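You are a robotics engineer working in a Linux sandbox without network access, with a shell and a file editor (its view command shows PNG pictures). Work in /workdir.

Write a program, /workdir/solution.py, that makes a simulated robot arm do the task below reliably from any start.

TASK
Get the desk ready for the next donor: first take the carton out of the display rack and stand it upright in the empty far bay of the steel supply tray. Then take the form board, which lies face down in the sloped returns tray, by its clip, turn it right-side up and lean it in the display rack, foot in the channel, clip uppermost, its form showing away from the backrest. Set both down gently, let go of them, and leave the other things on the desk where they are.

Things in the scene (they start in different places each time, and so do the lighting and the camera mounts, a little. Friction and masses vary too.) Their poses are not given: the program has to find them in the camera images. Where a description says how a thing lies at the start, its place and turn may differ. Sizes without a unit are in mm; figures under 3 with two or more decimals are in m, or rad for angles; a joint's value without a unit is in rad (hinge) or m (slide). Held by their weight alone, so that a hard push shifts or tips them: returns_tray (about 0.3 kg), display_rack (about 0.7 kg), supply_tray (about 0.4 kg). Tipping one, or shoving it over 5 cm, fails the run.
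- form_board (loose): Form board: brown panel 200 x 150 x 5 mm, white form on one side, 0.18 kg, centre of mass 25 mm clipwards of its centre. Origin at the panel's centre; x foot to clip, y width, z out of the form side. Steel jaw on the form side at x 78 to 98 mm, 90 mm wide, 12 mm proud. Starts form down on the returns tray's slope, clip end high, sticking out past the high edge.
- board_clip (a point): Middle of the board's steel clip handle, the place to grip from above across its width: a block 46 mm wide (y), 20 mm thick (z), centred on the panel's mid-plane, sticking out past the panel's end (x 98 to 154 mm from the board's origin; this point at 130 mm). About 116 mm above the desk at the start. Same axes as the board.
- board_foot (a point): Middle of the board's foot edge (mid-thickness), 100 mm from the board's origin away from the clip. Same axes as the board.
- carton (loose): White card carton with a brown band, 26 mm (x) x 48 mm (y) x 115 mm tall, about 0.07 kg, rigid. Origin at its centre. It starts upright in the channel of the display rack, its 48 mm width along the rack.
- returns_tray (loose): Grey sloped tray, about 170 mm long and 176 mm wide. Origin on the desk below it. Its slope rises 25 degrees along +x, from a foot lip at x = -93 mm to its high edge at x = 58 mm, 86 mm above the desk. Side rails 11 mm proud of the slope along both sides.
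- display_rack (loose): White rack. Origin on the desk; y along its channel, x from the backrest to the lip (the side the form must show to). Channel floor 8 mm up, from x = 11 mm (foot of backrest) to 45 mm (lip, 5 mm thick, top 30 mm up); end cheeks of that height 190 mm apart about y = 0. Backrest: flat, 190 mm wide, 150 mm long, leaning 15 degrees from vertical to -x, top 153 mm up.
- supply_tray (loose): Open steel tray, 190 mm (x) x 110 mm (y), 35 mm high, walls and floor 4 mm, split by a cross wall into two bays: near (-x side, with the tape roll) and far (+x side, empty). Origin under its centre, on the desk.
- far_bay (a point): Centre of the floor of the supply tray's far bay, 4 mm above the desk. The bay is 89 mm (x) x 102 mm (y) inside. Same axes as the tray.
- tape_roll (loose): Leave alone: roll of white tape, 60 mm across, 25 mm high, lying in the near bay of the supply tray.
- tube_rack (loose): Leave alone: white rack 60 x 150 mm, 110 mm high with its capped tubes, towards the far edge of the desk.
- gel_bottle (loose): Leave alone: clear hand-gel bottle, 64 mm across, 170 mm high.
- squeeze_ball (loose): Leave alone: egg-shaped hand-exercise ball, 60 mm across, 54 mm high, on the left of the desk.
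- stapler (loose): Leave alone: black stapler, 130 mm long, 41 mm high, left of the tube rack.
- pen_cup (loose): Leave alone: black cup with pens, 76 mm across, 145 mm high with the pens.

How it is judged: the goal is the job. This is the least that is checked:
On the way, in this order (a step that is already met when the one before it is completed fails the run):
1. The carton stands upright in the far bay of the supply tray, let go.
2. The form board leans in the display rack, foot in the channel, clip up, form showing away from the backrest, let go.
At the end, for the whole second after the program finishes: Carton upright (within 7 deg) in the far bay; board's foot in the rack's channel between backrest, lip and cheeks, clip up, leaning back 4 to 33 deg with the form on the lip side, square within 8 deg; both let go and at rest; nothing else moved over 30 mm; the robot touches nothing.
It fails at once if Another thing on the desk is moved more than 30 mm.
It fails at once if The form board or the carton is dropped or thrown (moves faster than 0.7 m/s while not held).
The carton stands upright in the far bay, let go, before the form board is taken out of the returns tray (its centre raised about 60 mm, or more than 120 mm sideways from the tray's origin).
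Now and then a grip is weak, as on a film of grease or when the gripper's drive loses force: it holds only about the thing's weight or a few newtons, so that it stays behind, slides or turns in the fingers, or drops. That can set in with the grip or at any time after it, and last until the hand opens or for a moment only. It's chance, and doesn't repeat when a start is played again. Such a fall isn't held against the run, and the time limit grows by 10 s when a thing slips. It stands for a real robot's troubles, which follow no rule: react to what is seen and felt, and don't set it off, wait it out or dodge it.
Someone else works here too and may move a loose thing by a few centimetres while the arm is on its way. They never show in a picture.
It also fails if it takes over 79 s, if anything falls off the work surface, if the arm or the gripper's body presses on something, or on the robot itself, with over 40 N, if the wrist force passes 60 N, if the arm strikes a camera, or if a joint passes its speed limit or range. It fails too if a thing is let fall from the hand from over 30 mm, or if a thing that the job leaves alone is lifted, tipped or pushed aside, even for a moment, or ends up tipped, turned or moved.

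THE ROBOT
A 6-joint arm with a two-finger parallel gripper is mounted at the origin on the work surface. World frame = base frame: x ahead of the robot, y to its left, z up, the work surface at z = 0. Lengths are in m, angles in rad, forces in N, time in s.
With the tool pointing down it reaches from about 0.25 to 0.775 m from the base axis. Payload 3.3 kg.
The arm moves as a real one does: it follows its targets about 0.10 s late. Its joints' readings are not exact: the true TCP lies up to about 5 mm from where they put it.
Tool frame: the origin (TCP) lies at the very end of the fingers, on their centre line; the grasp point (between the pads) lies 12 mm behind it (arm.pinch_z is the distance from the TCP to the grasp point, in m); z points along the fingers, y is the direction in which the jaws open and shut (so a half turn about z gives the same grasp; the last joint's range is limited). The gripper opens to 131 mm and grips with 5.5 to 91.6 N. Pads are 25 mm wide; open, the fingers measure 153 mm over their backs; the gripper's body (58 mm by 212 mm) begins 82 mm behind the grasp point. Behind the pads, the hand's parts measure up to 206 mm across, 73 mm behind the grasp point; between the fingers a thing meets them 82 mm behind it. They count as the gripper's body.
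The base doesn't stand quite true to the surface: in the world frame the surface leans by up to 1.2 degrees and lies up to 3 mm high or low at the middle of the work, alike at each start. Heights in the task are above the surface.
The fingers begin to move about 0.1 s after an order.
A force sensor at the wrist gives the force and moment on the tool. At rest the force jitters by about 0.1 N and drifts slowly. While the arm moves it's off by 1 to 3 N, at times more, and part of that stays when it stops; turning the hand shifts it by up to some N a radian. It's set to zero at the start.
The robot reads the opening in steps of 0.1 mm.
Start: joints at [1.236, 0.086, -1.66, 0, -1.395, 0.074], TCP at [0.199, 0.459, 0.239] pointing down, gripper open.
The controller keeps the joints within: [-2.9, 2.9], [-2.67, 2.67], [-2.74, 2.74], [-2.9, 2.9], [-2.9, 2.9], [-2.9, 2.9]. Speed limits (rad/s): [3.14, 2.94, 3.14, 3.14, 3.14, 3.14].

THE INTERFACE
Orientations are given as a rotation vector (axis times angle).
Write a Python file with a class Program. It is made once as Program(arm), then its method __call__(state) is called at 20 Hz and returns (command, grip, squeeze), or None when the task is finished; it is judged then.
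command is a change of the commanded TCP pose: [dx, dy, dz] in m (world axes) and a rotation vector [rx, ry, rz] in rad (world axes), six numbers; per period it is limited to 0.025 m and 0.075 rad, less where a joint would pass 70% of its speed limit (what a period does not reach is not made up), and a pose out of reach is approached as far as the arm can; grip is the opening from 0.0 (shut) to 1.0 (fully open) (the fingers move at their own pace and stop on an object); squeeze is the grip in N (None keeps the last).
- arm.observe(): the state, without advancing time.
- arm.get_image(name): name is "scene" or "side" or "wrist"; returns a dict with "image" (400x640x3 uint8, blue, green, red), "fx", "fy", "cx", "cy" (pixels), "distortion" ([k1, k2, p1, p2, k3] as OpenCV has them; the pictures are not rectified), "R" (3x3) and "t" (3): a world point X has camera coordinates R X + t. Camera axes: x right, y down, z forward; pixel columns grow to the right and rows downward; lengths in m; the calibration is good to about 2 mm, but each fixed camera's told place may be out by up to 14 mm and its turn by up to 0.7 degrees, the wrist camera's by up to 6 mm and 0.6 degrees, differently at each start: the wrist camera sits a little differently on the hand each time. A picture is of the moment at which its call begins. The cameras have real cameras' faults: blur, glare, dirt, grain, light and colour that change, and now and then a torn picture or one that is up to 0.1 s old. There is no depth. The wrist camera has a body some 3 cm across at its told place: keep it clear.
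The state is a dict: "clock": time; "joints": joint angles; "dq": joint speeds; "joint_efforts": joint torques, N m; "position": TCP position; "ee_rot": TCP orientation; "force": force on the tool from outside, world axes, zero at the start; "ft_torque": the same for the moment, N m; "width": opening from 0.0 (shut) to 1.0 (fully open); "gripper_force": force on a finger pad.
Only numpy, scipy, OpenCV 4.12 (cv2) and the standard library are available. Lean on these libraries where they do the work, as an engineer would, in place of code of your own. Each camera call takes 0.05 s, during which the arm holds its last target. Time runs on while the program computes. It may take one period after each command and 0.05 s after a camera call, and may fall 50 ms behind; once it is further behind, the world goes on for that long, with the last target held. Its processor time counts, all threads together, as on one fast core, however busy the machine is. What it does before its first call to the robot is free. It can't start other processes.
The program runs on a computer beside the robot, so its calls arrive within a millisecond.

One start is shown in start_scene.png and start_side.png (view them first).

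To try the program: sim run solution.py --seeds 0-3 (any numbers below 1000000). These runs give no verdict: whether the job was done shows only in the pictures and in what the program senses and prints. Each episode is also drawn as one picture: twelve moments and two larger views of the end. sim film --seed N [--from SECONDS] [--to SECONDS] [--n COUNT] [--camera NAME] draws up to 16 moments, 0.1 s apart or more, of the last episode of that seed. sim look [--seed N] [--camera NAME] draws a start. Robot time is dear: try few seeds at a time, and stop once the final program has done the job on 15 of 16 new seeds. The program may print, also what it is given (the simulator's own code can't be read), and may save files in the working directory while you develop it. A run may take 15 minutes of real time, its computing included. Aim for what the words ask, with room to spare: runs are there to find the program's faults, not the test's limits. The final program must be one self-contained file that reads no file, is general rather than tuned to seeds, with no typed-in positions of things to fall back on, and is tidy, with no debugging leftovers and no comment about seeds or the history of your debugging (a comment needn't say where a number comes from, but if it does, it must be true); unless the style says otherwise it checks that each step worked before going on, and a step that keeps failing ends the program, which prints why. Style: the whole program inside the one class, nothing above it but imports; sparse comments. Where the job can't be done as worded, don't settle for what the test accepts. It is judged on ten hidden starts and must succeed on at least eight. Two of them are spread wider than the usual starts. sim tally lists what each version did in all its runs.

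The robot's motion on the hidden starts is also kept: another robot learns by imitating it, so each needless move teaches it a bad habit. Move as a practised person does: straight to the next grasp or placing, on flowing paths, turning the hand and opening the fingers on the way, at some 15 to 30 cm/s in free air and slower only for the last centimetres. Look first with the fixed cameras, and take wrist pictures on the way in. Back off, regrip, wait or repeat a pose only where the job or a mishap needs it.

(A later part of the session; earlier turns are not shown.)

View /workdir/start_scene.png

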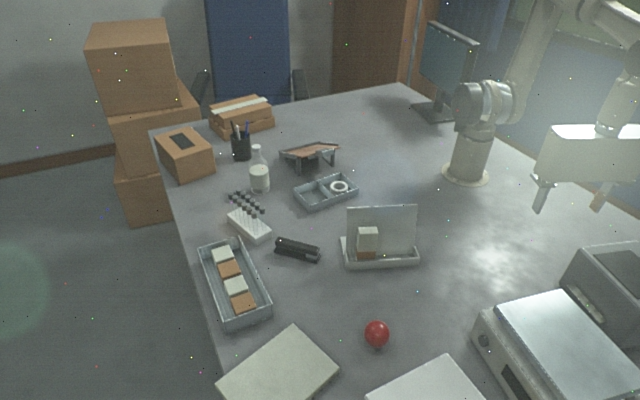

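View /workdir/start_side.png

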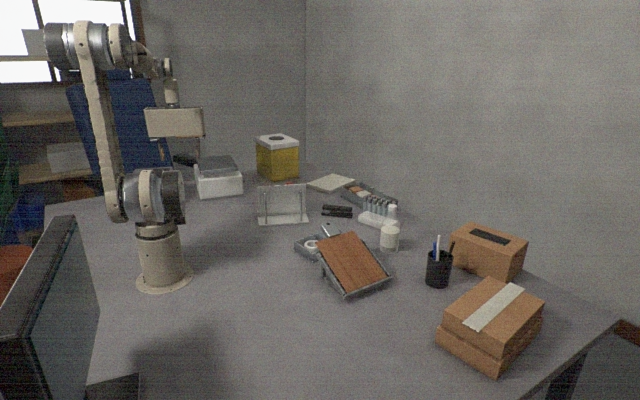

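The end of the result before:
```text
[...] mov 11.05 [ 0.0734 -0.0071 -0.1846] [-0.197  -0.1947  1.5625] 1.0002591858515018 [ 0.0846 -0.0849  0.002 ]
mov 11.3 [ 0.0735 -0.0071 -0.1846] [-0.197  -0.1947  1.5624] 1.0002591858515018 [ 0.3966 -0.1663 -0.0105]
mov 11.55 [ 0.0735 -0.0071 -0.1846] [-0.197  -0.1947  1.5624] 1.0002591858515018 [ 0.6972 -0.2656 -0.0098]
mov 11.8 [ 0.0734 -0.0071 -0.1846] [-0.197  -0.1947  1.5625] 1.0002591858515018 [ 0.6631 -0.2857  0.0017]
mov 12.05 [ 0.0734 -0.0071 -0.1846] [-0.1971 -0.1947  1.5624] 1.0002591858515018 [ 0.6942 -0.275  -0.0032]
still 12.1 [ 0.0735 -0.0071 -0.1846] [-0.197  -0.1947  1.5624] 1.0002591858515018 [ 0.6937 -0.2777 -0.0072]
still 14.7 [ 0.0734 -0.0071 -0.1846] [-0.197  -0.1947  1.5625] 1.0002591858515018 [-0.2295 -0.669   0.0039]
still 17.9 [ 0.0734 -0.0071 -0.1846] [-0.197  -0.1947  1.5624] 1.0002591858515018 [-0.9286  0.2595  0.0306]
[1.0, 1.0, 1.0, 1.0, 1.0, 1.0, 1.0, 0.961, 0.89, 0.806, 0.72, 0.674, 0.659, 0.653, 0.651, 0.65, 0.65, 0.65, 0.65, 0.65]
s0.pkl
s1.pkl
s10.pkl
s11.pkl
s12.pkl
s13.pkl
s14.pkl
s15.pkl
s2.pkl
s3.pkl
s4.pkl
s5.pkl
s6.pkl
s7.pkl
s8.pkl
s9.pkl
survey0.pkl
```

```bash
cd /workdir; python3 -c "
import pickle,numpy as np,cv2
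D=[pickle.load(open(f'data/s{i}.pkl','rb')) for i in range(16)]
for n,f,(x,y) in (('scene','m1',(200,90)),('side','m2',(180,130))):
  I=[cv2.resize(d[n][0]['image'][y:y+240,x:x+320],None,fx=1.5,fy=1.5,interpolation=cv2.INTER_CUBIC) for d in D]
  cv2.imwrite(f+'.png',np.vstack([np.hstack(I[i:i+4]) for i in range(0,16,4)]))
I=[cv2.resize(d['wrist'][0]['image'],None,fx=.75,fy=.75) for d in D]
cv2.imwrite('m3.png',np.vstack([np.hstack(I[i:i+4]) for i in range(0,16,4)]))
from scipy.spatial.transform import Rotation as Ro
np.set_printoptions(precision=4,suppress=True,linewidth=200)
for d in D:
  s=d['state'];c=d['wrist'][0];Rt=Ro.from_rotvec(s['ee_rot']).as_matrix();print(s['position'],Rt.T@(-c['R'].T@c['t']-s['position']),Ro.from_matrix(Rt.T@c['R'].T).as_rotvec(),c['fx'],[(-d[n][0]['R'].T@d[n][0]['t'],d[n][0]['fx']) for n in ('scene','side')])
"
```

View /workdir/m1.png

View /workdir/m2.png

View /workdir/m3.png

```text
[0.1986 0.4586 0.2381] [ 0.0734 -0.0071 -0.1846] [-0.197  -0.1947  1.5625] 360.3333333333333 [(array([1.0145, 0.8164, 0.8242]), 391.81), (array([-0.1545, -1.1211,  0.6565]), 391.97)]
[0.1986 0.4586 0.2381] [ 0.0734 -0.0071 -0.1846] [-0.197  -0.1947  1.5624] 360.3333333333333 [(array([1.0201, 0.7973, 0.7781]), 391.81), (array([-0.1545, -1.1076,  0.6719]), 391.97)]
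[0.1986 0.4586 0.2381] [ 0.0735 -0.0071 -0.1846] [-0.197  -0.1947  1.5624] 360.3333333333333 [(array([1.0309, 0.829 , 0.8018]), 391.81), (array([-0.1557, -1.0986,  0.695 ]), 391.97)]
[0.1986 0.4586 0.2381] [ 0.0734 -0.0071 -0.1846] [-0.197  -0.1947  1.5624] 360.3333333333333 [(array([1.0328, 0.8154, 0.8036]), 391.81), (array([-0.1751, -1.0896,  0.6612]), 391.97)]
[0.1986 0.4586 0.2381] [ 0.0734 -0.0071 -0.1846] [-0.197  -0.1947  1.5624] 360.3333333333333 [(array([1.0296, 0.838 , 0.8101]), 391.81), (array([-0.1391, -1.1374,  0.6865]), 391.97)]
[0.1986 0.4586 0.2381] [ 0.0735 -0.0071 -0.1846] [-0.197  -0.1947  1.5625] 360.3333333333333 [(array([1.0244, 0.8092, 0.8066]), 391.81), (array([-0.1758, -1.1116,  0.6821]), 391.97)]
[0.1986 0.4586 0.2381] [ 0.0735 -0.0071 -0.1846] [-0.197  -0.1947  1.5624] 360.3333333333333 [(array([1.0179, 0.8174, 0.8156]), 391.81), (array([-0.1574, -1.113 ,  0.6761]), 391.97)]
[0.1986 0.4586 0.2381] [ 0.0734 -0.0071 -0.1846] [-0.197  -0.1947  1.5624] 360.3333333333333 [(array([1.006 , 0.8058, 0.7803]), 391.81), (array([-0.1746, -1.1208,  0.6821]), 391.97)]
[0.1986 0.4586 0.2381] [ 0.0735 -0.0071 -0.1846] [-0.197  -0.1947  1.5624] 360.3333333333333 [(array([1.0518, 0.8203, 0.779 ]), 391.81), (array([-0.1415, -1.1238,  0.7006]), 391.97)]
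[0.1986 0.4586 0.2381] [ 0.0735 -0.0071 -0.1846] [-0.1971 -0.1947  1.5624] 360.3333333333333 [(array([1.0167, 0.8277, 0.7931]), 391.81), (array([-0.1426, -1.102 ,  0.6763]), 391.97)]
[0.1986 0.4586 0.2381] [ 0.0735 -0.0071 -0.1846] [-0.197  -0.1947  1.5625] 360.3333333333333 [(array([1.0173, 0.8286, 0.8061]), 391.81), (array([-0.1375, -1.0953,  0.7005]), 391.97)]
[0.1986 0.4586 0.2381] [ 0.0735 -0.0071 -0.1846] [-0.197  -0.1947  1.5624] 360.3333333333333 [(array([1.0075, 0.8349, 0.8032]), 391.81), (array([-0.1442, -1.1238,  0.7077]), 391.97)]
[0.1986 0.4586 0.2381] [ 0.0735 -0.0071 -0.1846] [-0.197  -0.1947  1.5625] 360.3333333333333 [(array([1.0194, 0.8288, 0.812 ]), 391.81), (array([-0.1738, -1.0975,  0.6954]), 391.97)]
[0.1986 0.4586 0.2381] [ 0.0735 -0.0071 -0.1846] [-0.197  -0.1947  1.5625] 360.3333333333333 [(array([1.0346, 0.8237, 0.809 ]), 391.81), (array([-0.1675, -1.1144,  0.6947]), 391.97)]
[0.1986 0.4586 0.2381] [ 0.0735 -0.0071 -0.1846] [-0.197  -0.1947  1.5624] 360.3333333333333 [(array([1.0306, 0.8126, 0.7984]), 391.81), (array([-0.1641, -1.1238,  0.6757]), 391.97)]
[0.1986 0.4586 0.2381] [ 0.0734 -0.0071 -0.1846] [-0.197  -0.1947  1.5624] 360.3333333333333 [(array([1.0133, 0.793 , 0.7872]), 391.81), (array([-0.1599, -1.105 ,  0.6885]), 391.97)]
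```

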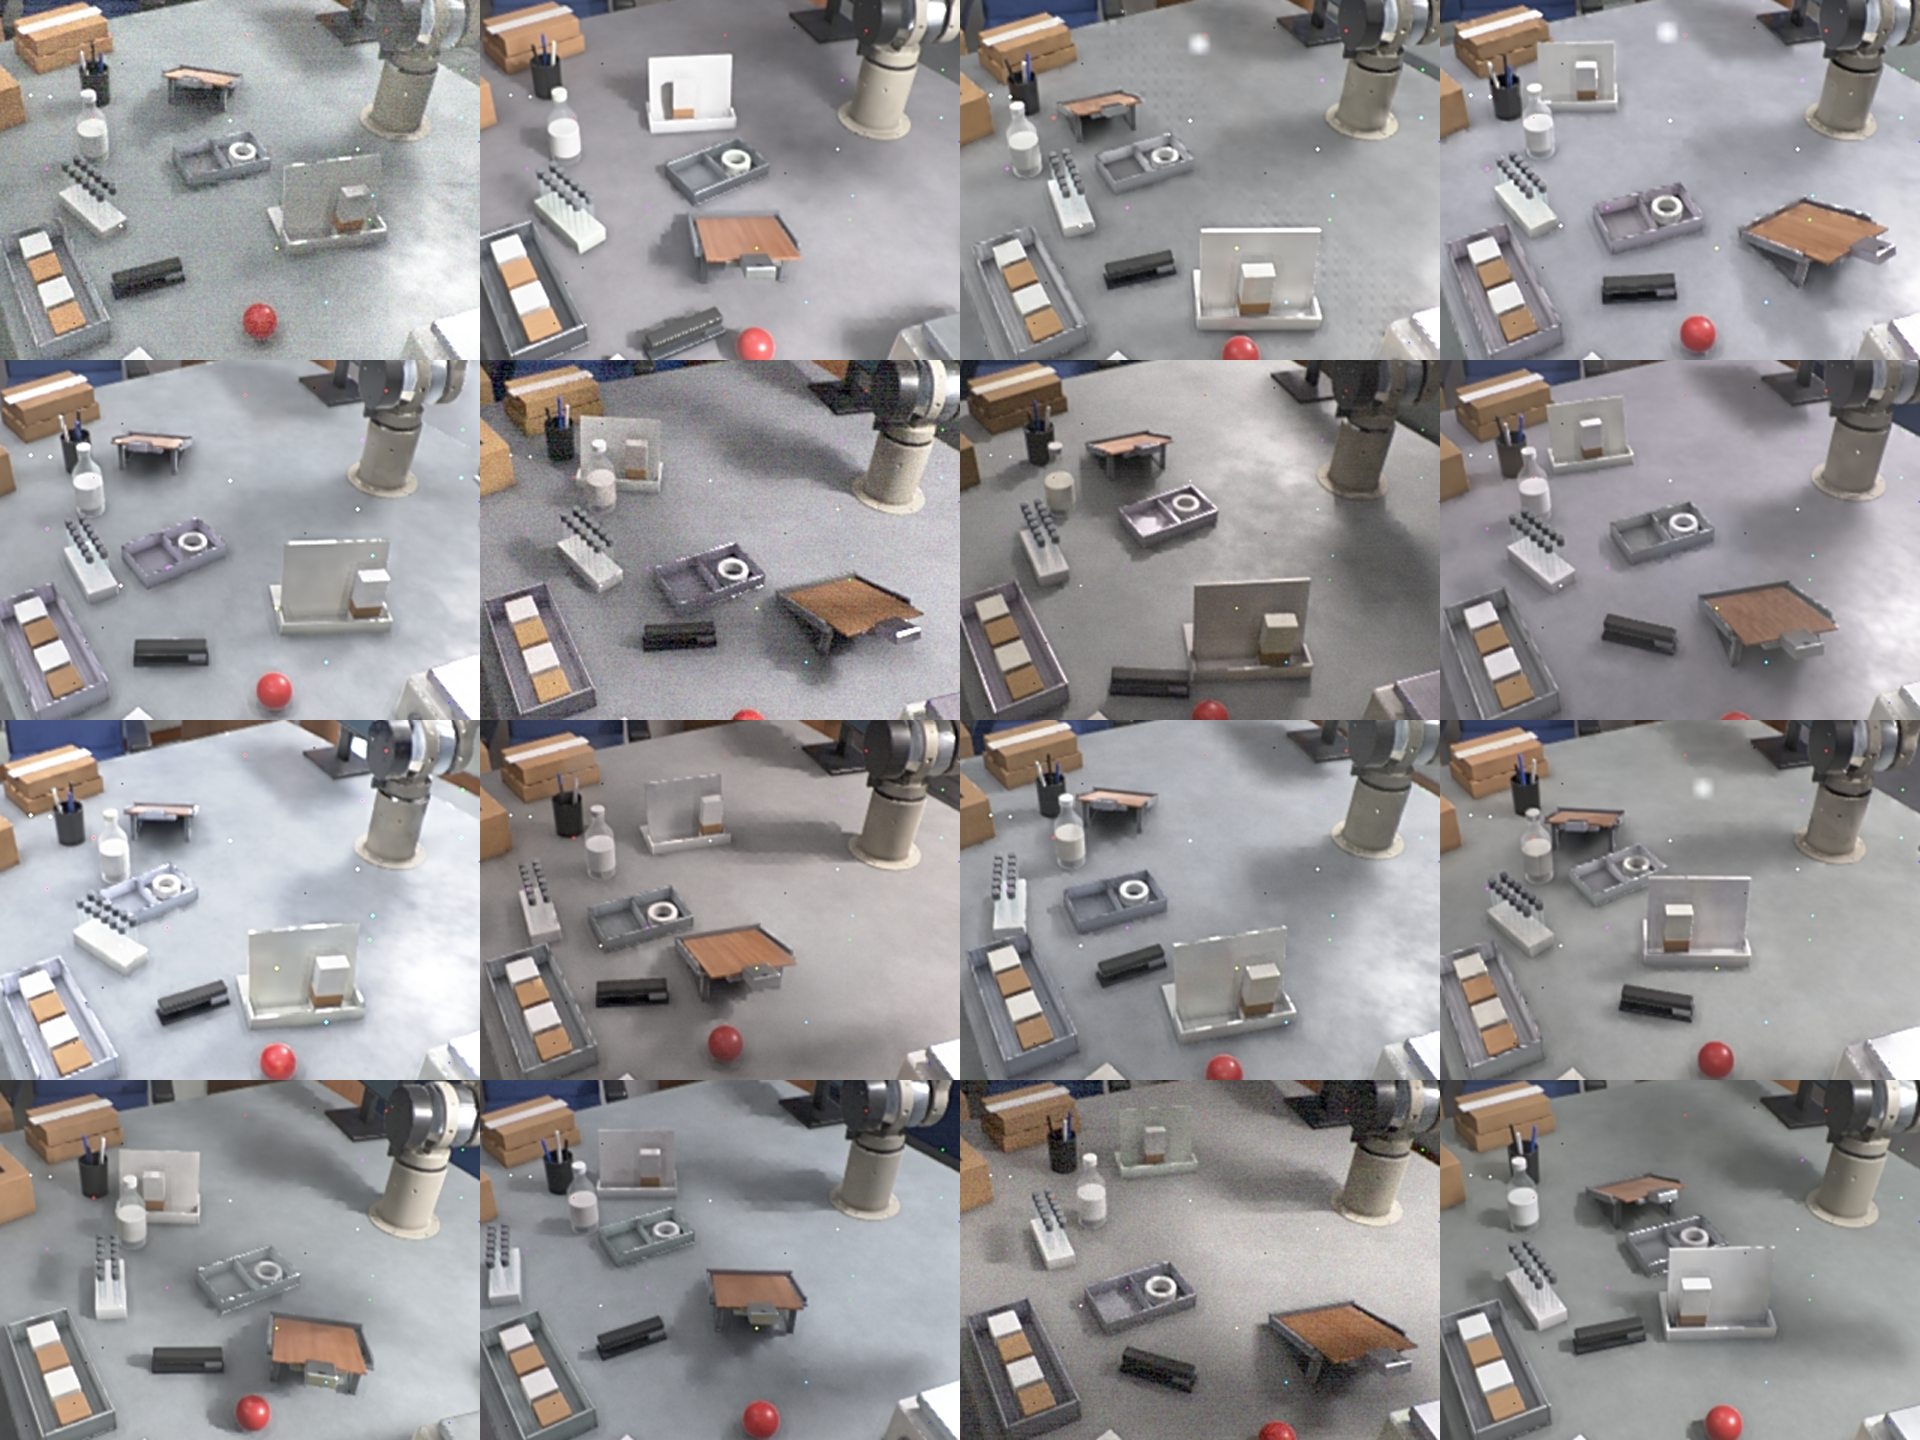

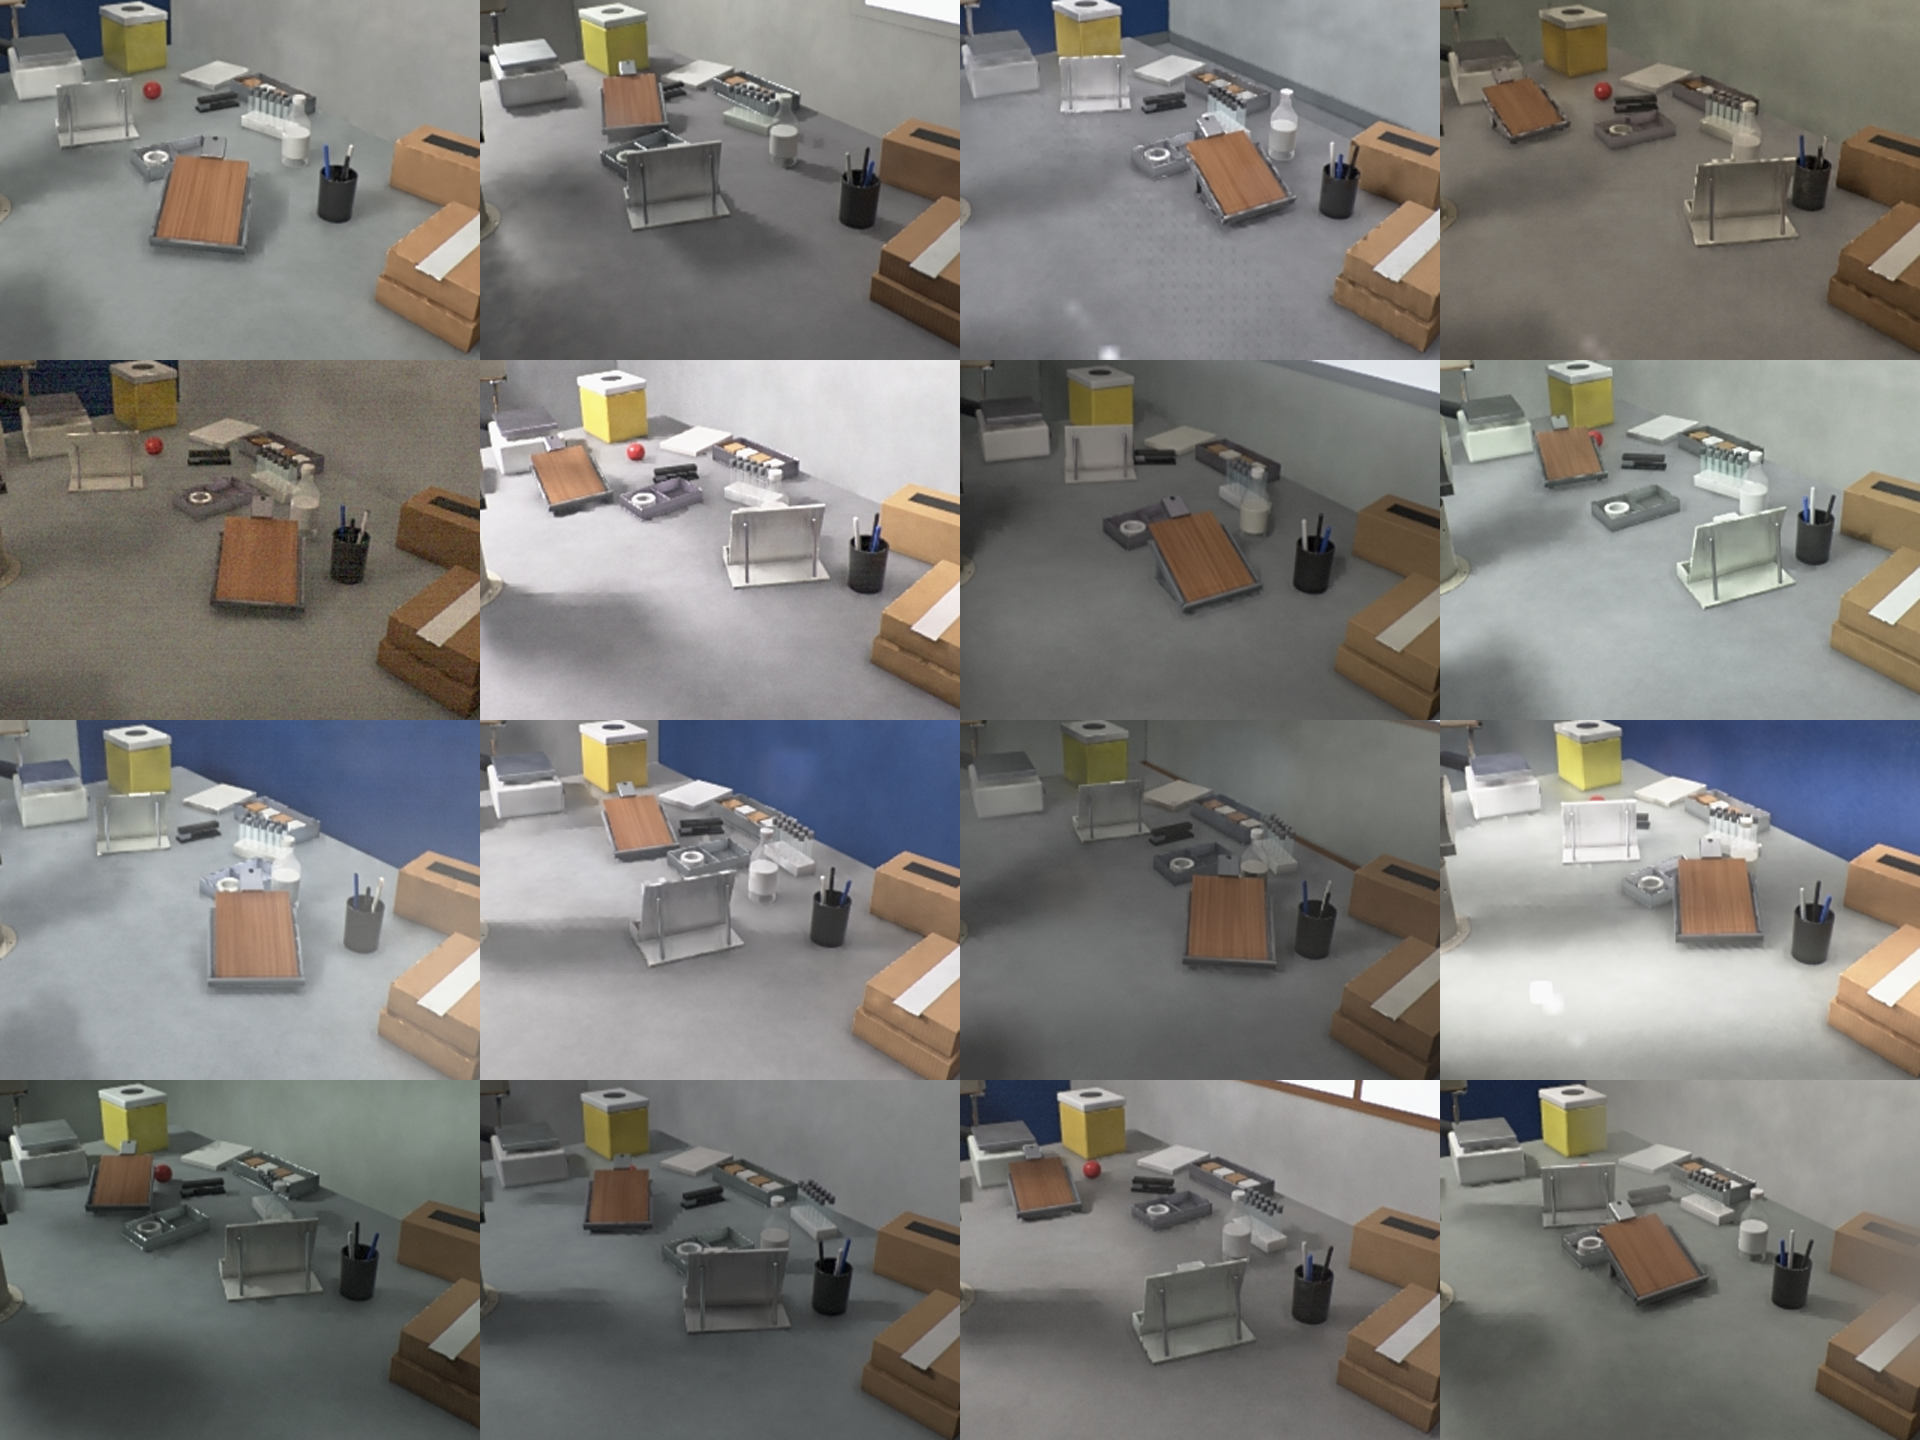

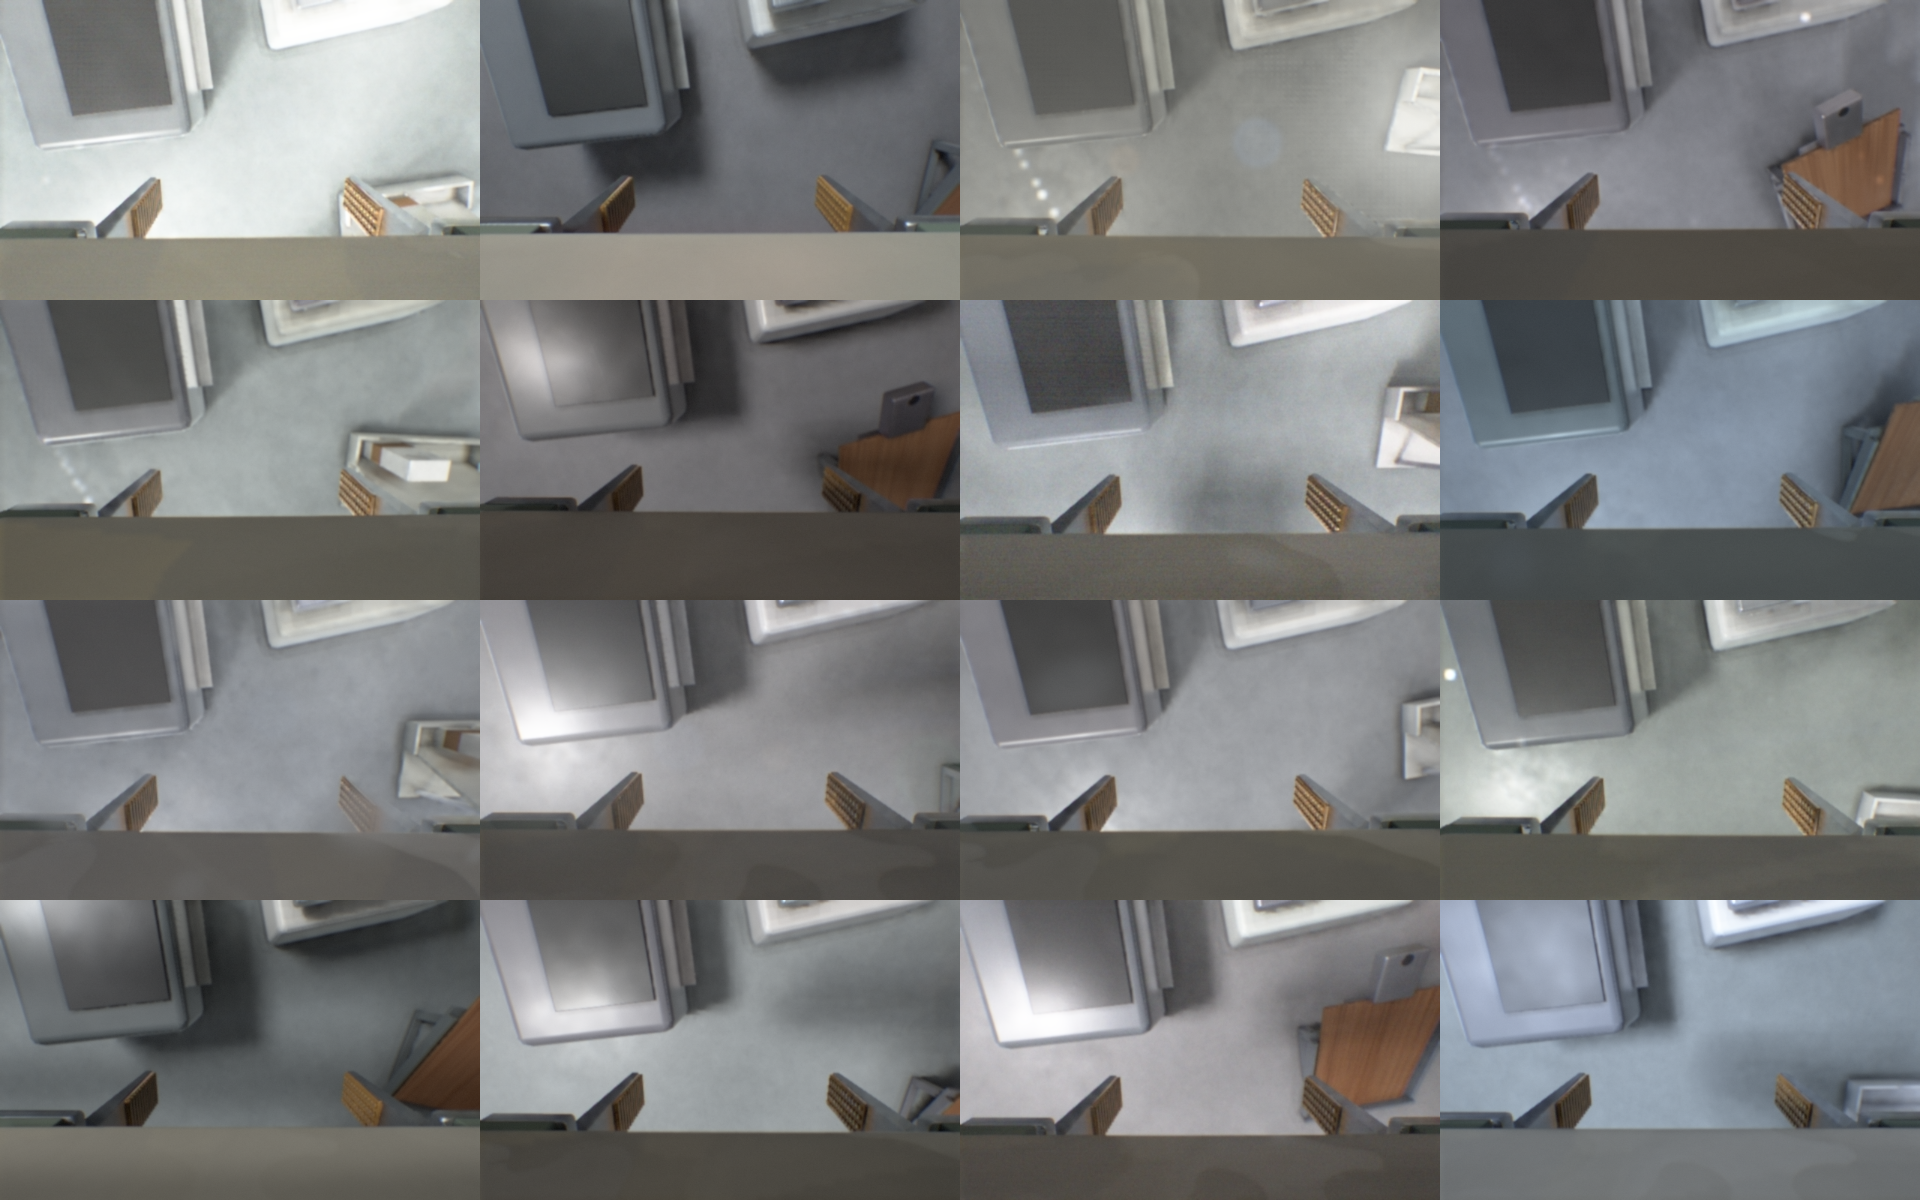

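```bash
cd /workdir; python3 -c "
import pickle,numpy as np,cv2
D=[pickle.load(open(f'data/s{i}.pkl','rb')) for i in range(16)]
L,P=pickle.load(open('data/survey0.pkl','rb'))
def av(i,n): return np.mean([c['image'] for c in D[i][n]],0).astype('uint8')
def z(im,x,y,k): return cv2.resize(im[y:y+480//k,x:x+640//k],(640,480),interpolation=cv2.INTER_CUBIC)
I=[z(av(7,'side'),325,210,6),z(av(3,'scene'),395,205,5),z(av(2,'scene'),345,230,5),z(av(11,'wrist'),80,215,4),z(av(11,'wrist'),445,215,4),z(P[18][3]['image'],250,215,4),z(P[5][3]['image'],160,0,2),z(P[29][3]['image'],255,0,2),z(P[4][3]['image'],180,100,2)]
cv2.imwrite('m1.png',np.vstack([np.hstack(I[i:i+3]) for i in range(0,9,3)]))
"
```

View /workdir/m1.png

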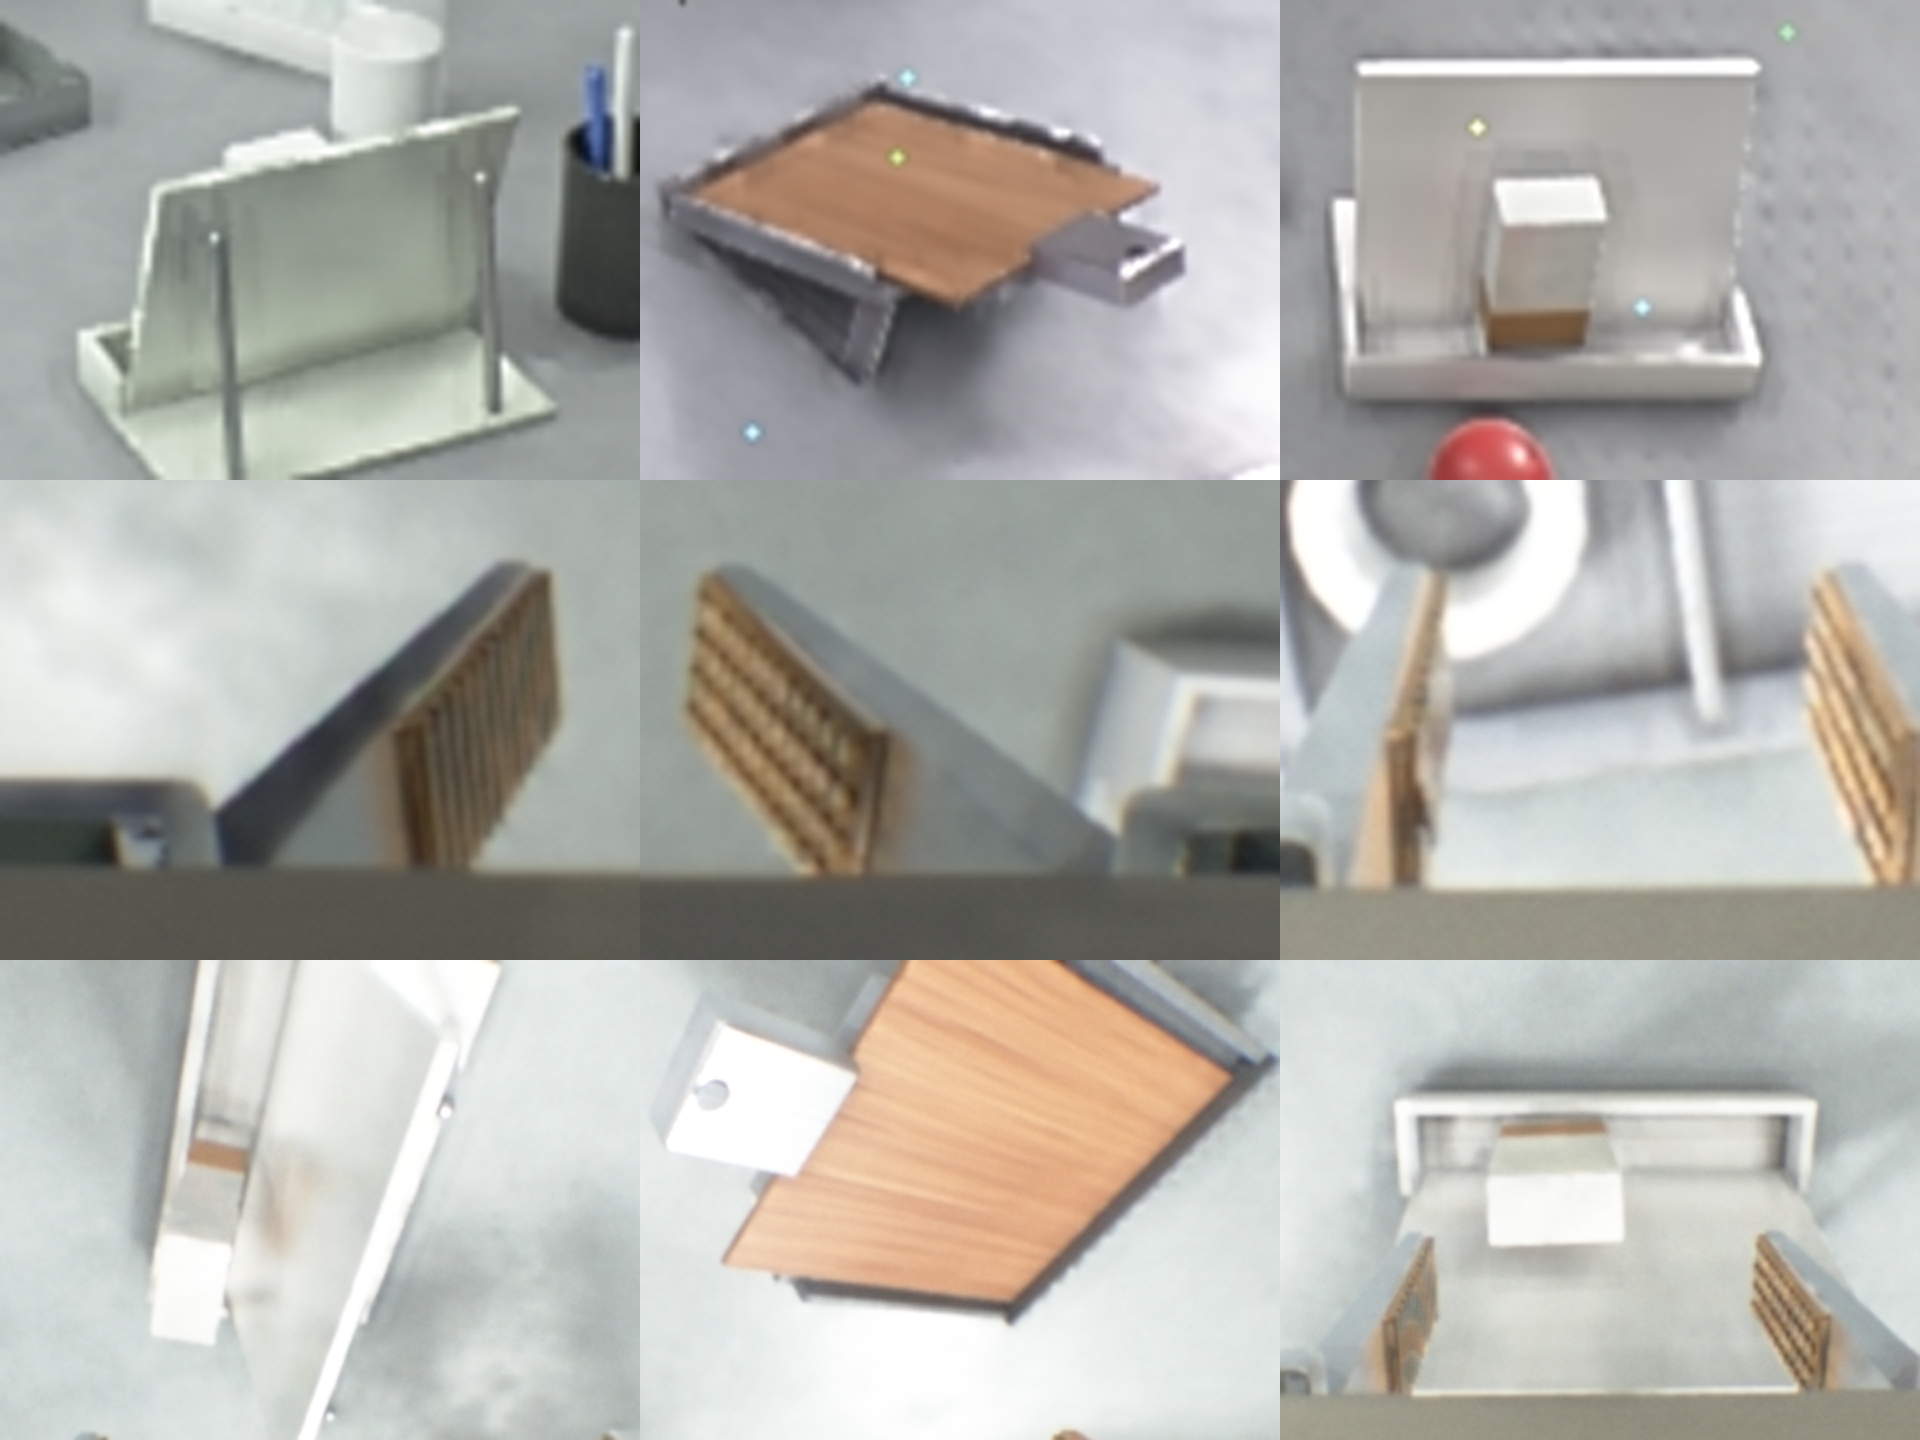

